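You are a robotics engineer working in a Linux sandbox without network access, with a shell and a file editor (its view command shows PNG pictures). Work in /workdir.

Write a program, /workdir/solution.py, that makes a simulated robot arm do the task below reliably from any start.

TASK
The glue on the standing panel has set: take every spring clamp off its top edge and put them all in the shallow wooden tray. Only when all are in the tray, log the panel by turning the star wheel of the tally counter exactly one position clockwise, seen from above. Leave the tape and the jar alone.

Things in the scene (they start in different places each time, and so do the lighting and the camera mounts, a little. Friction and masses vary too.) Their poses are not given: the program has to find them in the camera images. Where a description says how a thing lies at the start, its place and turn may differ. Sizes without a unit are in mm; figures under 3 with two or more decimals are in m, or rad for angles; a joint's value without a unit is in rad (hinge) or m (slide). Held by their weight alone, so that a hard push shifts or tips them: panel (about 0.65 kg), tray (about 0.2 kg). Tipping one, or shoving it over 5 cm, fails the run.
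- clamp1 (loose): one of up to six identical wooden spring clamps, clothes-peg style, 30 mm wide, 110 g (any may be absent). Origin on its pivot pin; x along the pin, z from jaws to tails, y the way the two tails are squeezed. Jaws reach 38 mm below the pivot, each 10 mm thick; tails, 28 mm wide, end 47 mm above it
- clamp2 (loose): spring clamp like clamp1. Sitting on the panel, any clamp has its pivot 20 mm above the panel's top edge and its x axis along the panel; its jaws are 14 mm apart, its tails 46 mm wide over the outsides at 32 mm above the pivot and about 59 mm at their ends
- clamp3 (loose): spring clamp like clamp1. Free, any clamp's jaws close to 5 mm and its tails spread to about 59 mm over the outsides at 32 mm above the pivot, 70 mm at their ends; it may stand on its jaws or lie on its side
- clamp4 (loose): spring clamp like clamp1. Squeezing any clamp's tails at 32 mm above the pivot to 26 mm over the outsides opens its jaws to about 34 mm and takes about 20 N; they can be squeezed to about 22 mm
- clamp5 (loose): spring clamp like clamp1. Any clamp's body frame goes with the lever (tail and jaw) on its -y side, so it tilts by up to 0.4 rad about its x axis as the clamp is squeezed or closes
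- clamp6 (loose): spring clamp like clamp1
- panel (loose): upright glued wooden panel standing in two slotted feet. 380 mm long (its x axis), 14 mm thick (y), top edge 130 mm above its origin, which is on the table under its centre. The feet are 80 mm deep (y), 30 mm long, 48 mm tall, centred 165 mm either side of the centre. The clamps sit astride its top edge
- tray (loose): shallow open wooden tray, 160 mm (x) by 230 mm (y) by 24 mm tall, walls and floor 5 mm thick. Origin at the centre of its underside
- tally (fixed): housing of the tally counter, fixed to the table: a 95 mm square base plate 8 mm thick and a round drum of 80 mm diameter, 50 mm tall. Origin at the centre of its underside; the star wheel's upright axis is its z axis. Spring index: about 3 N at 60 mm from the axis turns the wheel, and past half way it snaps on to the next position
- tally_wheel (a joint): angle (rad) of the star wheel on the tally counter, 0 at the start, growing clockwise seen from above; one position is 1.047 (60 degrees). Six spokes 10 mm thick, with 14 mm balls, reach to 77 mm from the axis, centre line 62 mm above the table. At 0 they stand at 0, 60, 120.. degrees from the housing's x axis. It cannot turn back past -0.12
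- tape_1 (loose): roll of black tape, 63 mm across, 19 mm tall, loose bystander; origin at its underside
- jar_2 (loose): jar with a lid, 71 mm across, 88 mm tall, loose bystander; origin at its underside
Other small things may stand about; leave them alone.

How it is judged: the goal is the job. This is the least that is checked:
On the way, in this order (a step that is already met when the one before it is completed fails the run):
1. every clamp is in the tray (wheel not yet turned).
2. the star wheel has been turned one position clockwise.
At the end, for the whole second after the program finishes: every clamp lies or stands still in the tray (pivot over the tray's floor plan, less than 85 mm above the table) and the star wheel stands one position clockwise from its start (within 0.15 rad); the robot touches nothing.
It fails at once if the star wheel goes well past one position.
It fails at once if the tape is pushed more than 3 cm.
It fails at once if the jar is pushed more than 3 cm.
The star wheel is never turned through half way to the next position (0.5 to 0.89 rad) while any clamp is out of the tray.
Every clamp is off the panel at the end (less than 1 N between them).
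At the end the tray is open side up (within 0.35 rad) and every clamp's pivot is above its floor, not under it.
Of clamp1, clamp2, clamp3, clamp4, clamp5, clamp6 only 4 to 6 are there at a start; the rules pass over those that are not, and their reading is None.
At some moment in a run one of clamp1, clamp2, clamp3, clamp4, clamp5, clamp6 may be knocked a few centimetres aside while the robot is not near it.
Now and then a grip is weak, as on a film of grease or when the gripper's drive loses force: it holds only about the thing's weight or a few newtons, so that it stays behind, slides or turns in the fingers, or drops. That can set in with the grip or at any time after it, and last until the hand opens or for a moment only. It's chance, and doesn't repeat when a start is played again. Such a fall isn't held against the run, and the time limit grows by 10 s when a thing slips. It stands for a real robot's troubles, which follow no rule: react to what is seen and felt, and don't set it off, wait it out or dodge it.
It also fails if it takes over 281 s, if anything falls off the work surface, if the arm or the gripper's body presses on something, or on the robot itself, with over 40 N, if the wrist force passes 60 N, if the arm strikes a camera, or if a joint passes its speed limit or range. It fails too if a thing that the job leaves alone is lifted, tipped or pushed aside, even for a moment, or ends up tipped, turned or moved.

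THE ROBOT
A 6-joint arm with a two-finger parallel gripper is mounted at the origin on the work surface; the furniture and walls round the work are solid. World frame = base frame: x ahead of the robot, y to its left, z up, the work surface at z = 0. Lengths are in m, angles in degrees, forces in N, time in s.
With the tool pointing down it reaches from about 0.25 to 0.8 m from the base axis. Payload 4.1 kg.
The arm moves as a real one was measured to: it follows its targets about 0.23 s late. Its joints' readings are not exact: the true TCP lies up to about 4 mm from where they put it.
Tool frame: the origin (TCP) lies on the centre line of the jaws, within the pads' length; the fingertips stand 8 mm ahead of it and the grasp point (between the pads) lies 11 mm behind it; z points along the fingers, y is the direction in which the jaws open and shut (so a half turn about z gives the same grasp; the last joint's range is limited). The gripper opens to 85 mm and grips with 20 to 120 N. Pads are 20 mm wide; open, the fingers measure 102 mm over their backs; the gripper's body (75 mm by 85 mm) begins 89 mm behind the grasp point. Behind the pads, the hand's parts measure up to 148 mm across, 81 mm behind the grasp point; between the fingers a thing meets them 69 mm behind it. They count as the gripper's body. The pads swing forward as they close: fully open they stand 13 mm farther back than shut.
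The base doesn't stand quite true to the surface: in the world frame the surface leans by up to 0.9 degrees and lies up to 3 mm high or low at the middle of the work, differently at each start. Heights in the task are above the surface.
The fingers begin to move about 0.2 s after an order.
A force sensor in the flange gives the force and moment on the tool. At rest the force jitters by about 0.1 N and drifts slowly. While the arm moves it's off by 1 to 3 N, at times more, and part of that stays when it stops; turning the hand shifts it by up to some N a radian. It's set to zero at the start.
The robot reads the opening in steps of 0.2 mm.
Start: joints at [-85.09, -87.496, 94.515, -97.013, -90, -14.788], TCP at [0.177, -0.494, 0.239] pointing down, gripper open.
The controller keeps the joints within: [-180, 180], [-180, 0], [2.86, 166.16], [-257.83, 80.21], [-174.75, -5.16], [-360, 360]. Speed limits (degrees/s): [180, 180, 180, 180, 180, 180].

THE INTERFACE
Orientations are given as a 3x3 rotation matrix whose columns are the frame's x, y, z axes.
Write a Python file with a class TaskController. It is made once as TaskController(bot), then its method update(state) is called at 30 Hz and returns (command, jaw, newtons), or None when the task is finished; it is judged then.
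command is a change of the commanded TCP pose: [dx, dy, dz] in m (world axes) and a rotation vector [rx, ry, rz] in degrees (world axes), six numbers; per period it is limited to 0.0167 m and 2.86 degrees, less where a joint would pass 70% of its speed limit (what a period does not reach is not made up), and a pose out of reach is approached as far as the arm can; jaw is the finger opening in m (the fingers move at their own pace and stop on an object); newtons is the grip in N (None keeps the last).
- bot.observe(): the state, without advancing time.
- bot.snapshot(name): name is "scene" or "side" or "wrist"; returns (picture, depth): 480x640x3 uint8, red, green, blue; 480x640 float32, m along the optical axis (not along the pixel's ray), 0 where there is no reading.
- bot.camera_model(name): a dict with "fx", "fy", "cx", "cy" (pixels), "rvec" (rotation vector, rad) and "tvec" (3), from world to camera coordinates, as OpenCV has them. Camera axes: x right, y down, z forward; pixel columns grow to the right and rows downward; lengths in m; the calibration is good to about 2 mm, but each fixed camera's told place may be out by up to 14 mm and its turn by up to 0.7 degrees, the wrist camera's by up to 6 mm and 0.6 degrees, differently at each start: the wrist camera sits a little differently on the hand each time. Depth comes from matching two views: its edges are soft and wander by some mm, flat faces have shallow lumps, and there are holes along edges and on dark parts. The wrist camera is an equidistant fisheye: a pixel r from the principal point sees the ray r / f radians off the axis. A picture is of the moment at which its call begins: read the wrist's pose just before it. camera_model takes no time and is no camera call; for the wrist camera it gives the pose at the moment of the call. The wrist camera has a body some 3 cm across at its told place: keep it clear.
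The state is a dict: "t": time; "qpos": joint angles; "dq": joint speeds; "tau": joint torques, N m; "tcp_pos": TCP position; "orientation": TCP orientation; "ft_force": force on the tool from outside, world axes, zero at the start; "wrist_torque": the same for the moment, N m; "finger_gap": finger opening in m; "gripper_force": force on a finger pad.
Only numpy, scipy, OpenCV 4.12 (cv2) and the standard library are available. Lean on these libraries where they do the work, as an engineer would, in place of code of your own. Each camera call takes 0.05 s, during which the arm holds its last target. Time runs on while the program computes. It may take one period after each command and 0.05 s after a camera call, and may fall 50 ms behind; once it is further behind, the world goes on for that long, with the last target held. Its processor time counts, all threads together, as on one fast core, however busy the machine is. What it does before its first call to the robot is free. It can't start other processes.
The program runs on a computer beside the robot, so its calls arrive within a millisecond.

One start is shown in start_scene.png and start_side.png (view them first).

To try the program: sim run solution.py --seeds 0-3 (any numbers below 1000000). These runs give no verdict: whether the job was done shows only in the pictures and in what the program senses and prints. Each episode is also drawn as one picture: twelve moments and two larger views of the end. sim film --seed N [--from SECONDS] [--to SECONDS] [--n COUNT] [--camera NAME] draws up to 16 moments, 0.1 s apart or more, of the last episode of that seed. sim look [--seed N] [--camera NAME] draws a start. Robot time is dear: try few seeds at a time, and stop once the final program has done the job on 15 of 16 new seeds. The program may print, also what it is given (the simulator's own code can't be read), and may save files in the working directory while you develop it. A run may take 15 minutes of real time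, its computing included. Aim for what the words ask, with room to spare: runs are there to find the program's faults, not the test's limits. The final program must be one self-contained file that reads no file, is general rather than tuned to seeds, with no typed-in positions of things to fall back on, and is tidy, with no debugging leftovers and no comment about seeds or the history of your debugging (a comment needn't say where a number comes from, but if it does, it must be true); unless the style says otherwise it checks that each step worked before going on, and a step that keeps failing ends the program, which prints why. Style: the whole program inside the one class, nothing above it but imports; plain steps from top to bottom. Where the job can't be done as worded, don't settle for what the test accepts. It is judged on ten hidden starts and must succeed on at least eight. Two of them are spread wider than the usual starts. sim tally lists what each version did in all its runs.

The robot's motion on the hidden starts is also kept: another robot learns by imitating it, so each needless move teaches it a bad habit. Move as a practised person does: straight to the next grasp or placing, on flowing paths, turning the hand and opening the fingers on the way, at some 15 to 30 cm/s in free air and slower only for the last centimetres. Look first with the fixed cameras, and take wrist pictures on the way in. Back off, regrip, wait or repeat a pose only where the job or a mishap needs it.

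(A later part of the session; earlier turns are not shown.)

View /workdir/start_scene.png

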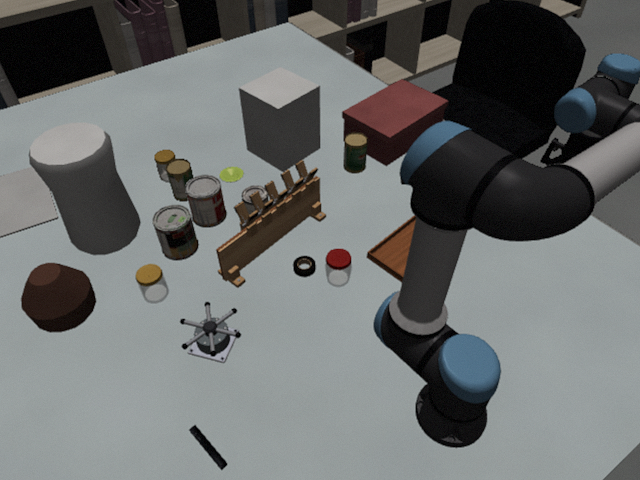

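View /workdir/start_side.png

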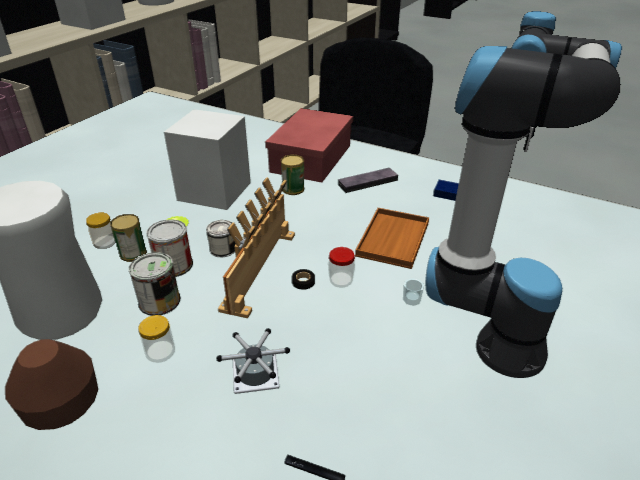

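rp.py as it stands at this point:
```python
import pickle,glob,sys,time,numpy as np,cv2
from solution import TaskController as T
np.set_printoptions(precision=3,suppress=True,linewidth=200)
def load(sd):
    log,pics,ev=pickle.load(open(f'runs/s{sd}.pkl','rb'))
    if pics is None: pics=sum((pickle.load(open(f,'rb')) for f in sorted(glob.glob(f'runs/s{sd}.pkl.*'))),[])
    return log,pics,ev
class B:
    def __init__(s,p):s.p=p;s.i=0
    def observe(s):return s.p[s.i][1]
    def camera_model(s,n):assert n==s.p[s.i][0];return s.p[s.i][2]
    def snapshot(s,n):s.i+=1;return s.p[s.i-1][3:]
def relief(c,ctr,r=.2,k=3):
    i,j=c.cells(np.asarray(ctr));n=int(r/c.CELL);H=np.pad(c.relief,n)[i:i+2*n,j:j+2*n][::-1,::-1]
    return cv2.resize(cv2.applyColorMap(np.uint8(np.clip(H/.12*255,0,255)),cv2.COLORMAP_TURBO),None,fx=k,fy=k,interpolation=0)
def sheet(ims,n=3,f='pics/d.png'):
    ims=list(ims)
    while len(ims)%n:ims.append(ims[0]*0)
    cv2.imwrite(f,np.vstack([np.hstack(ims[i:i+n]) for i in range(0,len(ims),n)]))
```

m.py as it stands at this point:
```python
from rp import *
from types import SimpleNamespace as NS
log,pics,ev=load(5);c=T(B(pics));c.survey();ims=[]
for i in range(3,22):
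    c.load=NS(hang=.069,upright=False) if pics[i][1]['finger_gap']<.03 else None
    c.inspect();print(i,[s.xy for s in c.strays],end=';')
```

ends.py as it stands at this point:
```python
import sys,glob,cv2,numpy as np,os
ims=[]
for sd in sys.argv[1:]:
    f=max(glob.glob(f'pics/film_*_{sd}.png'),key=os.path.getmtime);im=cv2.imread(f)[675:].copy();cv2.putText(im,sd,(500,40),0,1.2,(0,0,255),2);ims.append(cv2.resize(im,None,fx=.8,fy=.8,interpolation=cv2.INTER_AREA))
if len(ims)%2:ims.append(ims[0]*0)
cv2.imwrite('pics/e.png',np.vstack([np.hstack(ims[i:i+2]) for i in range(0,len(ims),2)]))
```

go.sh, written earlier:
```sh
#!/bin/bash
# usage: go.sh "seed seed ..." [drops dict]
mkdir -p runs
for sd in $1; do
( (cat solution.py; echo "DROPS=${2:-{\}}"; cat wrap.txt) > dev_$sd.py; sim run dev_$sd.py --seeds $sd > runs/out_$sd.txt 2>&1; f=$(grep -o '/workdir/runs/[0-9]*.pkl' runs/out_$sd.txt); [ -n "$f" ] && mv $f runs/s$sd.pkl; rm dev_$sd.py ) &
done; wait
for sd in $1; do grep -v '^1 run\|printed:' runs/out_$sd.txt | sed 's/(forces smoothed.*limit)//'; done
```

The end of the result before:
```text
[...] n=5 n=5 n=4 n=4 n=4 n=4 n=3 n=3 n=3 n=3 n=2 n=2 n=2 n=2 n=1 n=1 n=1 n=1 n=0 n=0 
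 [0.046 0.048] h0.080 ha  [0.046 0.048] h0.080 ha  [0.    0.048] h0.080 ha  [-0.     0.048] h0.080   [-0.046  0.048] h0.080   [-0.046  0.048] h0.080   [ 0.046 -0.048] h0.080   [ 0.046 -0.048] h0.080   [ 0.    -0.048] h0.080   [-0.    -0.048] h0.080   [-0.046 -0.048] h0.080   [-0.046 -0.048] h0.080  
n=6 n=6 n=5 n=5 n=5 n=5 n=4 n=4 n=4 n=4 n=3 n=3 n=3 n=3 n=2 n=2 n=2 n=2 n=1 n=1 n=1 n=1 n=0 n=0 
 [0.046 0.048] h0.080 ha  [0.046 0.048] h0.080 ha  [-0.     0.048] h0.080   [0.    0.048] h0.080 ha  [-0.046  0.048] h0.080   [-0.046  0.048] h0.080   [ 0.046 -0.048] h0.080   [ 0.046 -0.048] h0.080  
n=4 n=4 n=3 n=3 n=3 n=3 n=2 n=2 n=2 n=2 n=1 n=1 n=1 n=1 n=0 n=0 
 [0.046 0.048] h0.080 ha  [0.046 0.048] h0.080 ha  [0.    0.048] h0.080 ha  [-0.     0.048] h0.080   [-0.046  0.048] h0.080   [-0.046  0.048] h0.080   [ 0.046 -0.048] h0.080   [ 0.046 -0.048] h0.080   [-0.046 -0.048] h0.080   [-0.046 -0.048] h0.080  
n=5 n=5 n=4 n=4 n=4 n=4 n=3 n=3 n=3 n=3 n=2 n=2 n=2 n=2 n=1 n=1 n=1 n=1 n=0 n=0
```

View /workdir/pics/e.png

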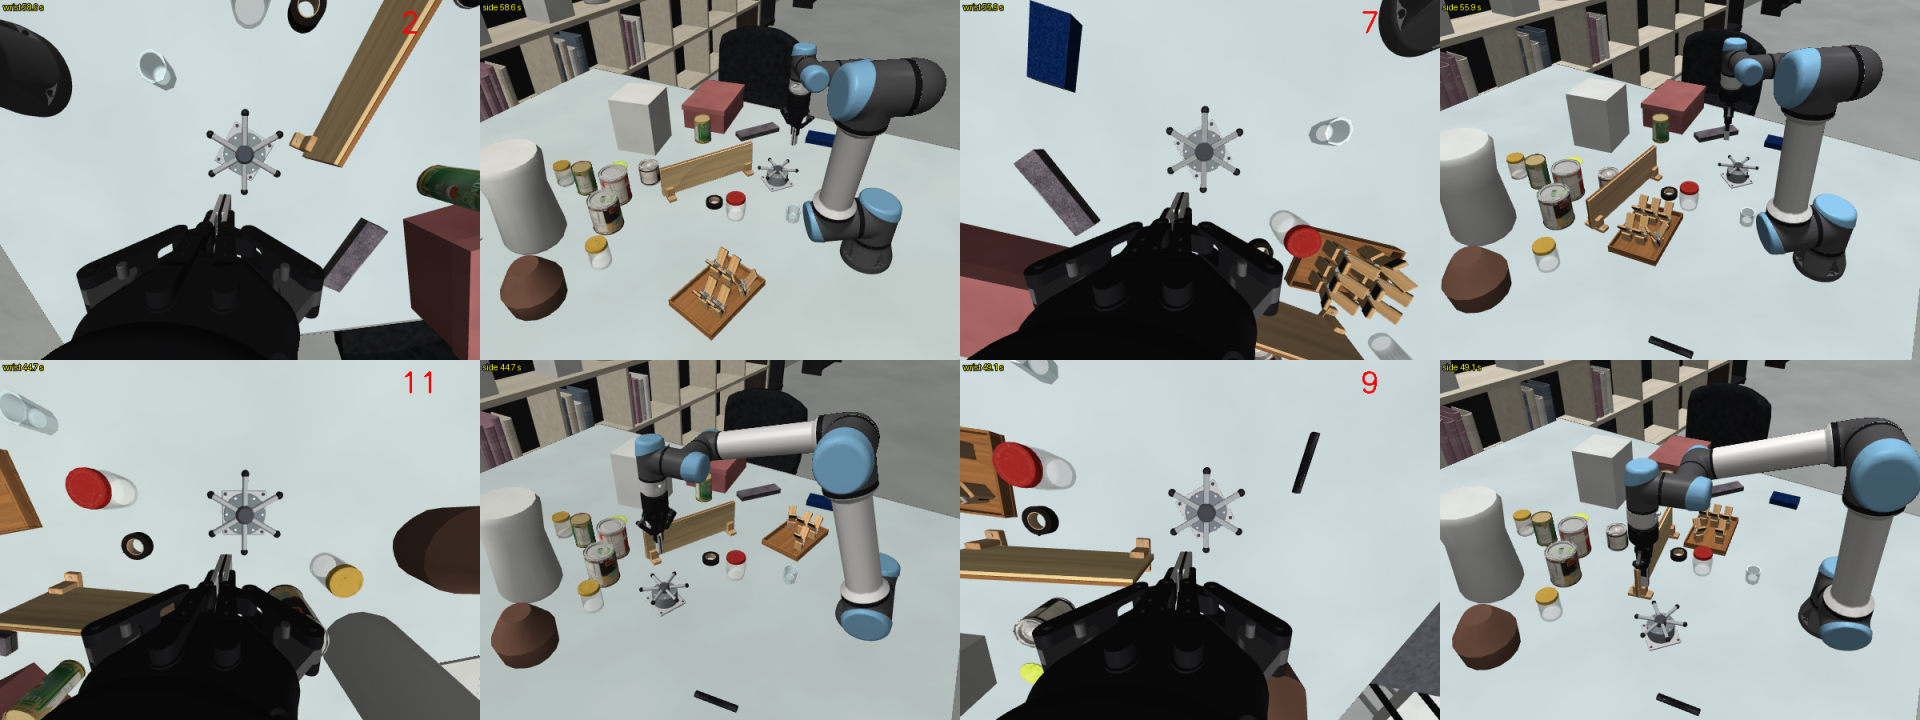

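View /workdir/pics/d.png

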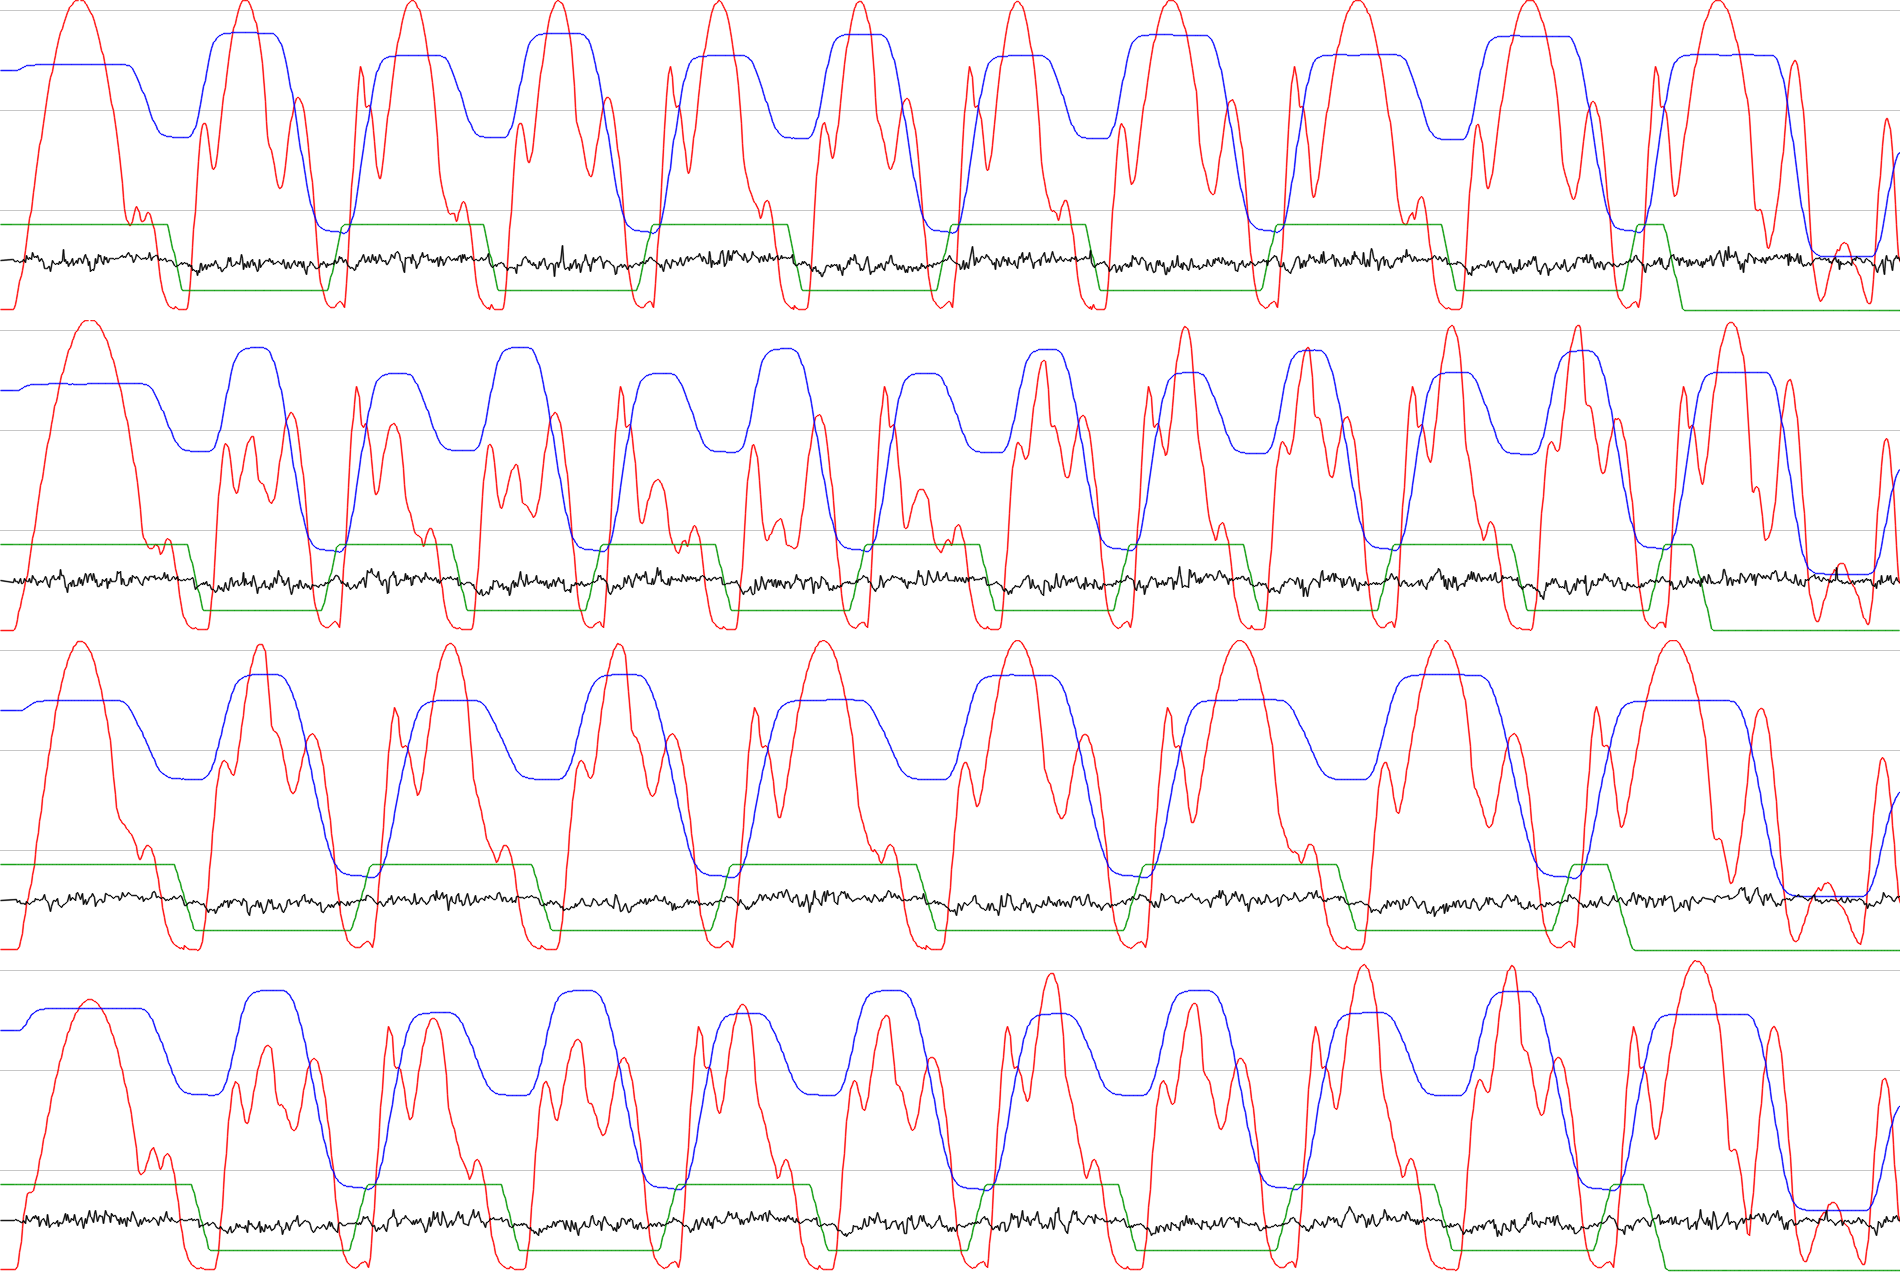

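```bash
cd /workdir; cat > m.py <<'E'
from rp import *
from types import SimpleNamespace as NS
log,pics,ev=load(9);c=T(B(pics));c.survey();ims=[]
for i in range(3,23):
    c.load=NS(hang=.072,upright=False) if pics[i][1]['finger_gap']<.03 else None
    c.inspect()
    if i>16:ims.append(relief(c,c.tray.xy,.14,4))
sheet(ims,f='pics/r.png')
E
python3 m.py; ./go.sh "3" "{1:0.5,3:1.1}" & ./go.sh "4" "{1:1.4,4:0.8}" & ./go.sh "6" "{2:0.35,4:1.6}" & ./go.sh "10" "{1:0.7,7:1.5}"; wait;  python3 ends.py 3 4 6 10
```

View /workdir/pics/e.png

View /workdir/pics/r.png

```text
seed 3: ran (44.69 s, 0.28 s of it while the program computed)
  peaks : {'wrist_N': 9.59, 'joint_speed': 0.57}
    forced drop 6.15
    8.2 s: a clamp slipped out of the fingers
       grasp namespace(xy=array([0.647, 0.062]), yaw=np.float64(-3.490658503988659), tilt=(0, 0), height=0.015, opening=np.float64(0.053960211608798686), cost=np.float64(0.01863611250043012))
    forced drop 20.2333
    22.3 s: a clamp slipped out of the fingers
    wheel 0.34906585039886584 0.0 0.48180750012397766
    Done: the clamps are in the tray and the wheel has gone one position on.
    clamps grips 5 /workdir/runs/220432286.pkl
seed 3 drawn, picture: /workdir/pics/film_24_3.png
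seed 4: ran (56.33 s, 0.18 s of it while the program computed)
  peaks : {'wrist_N': 4.12, 'joint_speed': 0.37}
    forced drop 7.7
    9.8 s: a clamp slipped out of the fingers
    forced drop 29.5333
    31.6 s: a clamp slipped out of the fingers
       grasp namespace(xy=array([0.572, 0.261]), yaw=np.float64(2.443460952792061), tilt=(0, 0), height=0.015, opening=np.float64(0.047252214805367246), cost=np.float64(0.02031498050061808))
    wheel 0.34906585039886584 0.0 0.4397365152835846
    Done: the clamps are in the tray and the wheel has gone one position on.
    clamps grips 6 /workdir/runs/220457515.pkl
seed 4 drawn, picture: /workdir/pics/film_25_4.png
seed 10: ran (60.2 s, 0.2 s of it while the program computed)
  peaks : {'wrist_N': 3.52, 'joint_speed': 0.56}
    forced drop 6.4833
    8.5 s: a clamp slipped out of the fingers
    wheel 0.34906585039886595 0.0 0.5171355605125427
    Done: the clamps are in the tray and the wheel has gone one position on.
    clamps grips 6 /workdir/runs/220460280.pkl
seed 10 drawn, picture: /workdir/pics/film_27_10.png
seed 6: ran (69.69 s, 0.26 s of it while the program computed)
  peaks : {'wrist_N': 24.6, 'joint_speed': 0.6}
    forced drop 13.15
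    15.2 s: a clamp slipped out of the fingers
       grasp namespace(xy=array([ 0.457, -0.201]), yaw=np.float64(3.316125578789226), tilt=(0, 0), height=np.float64(0.044586689174175215), opening=np.float64(0.04244959160446847), cost=np.float64(0.01816374796550544))
    forced drop 27.2
    29.2 s: a clamp slipped out of the fingers
       grasp namespace(xy=array([ 0.36 , -0.412]), yaw=np.float64(4.537856055185257), tilt=(0, 0), height=np.float64(0.038134641677141194), opening=np.float64(0.04548843471363988), cost=np.float64(0.021909484954532103))
    42.4 s: no loose clamp where one had been seen
    61.5 s: no loose clamp where one had been seen
    wheel 0.38397243543875237 0.0 0.43308642506599426
    Done: the clamps are in the tray and the wheel has gone one position on.
    clamps grips 7 /workdir/runs/220472211.pkl
seed 6 drawn, picture: /workdir/pics/film_26_6.png
```

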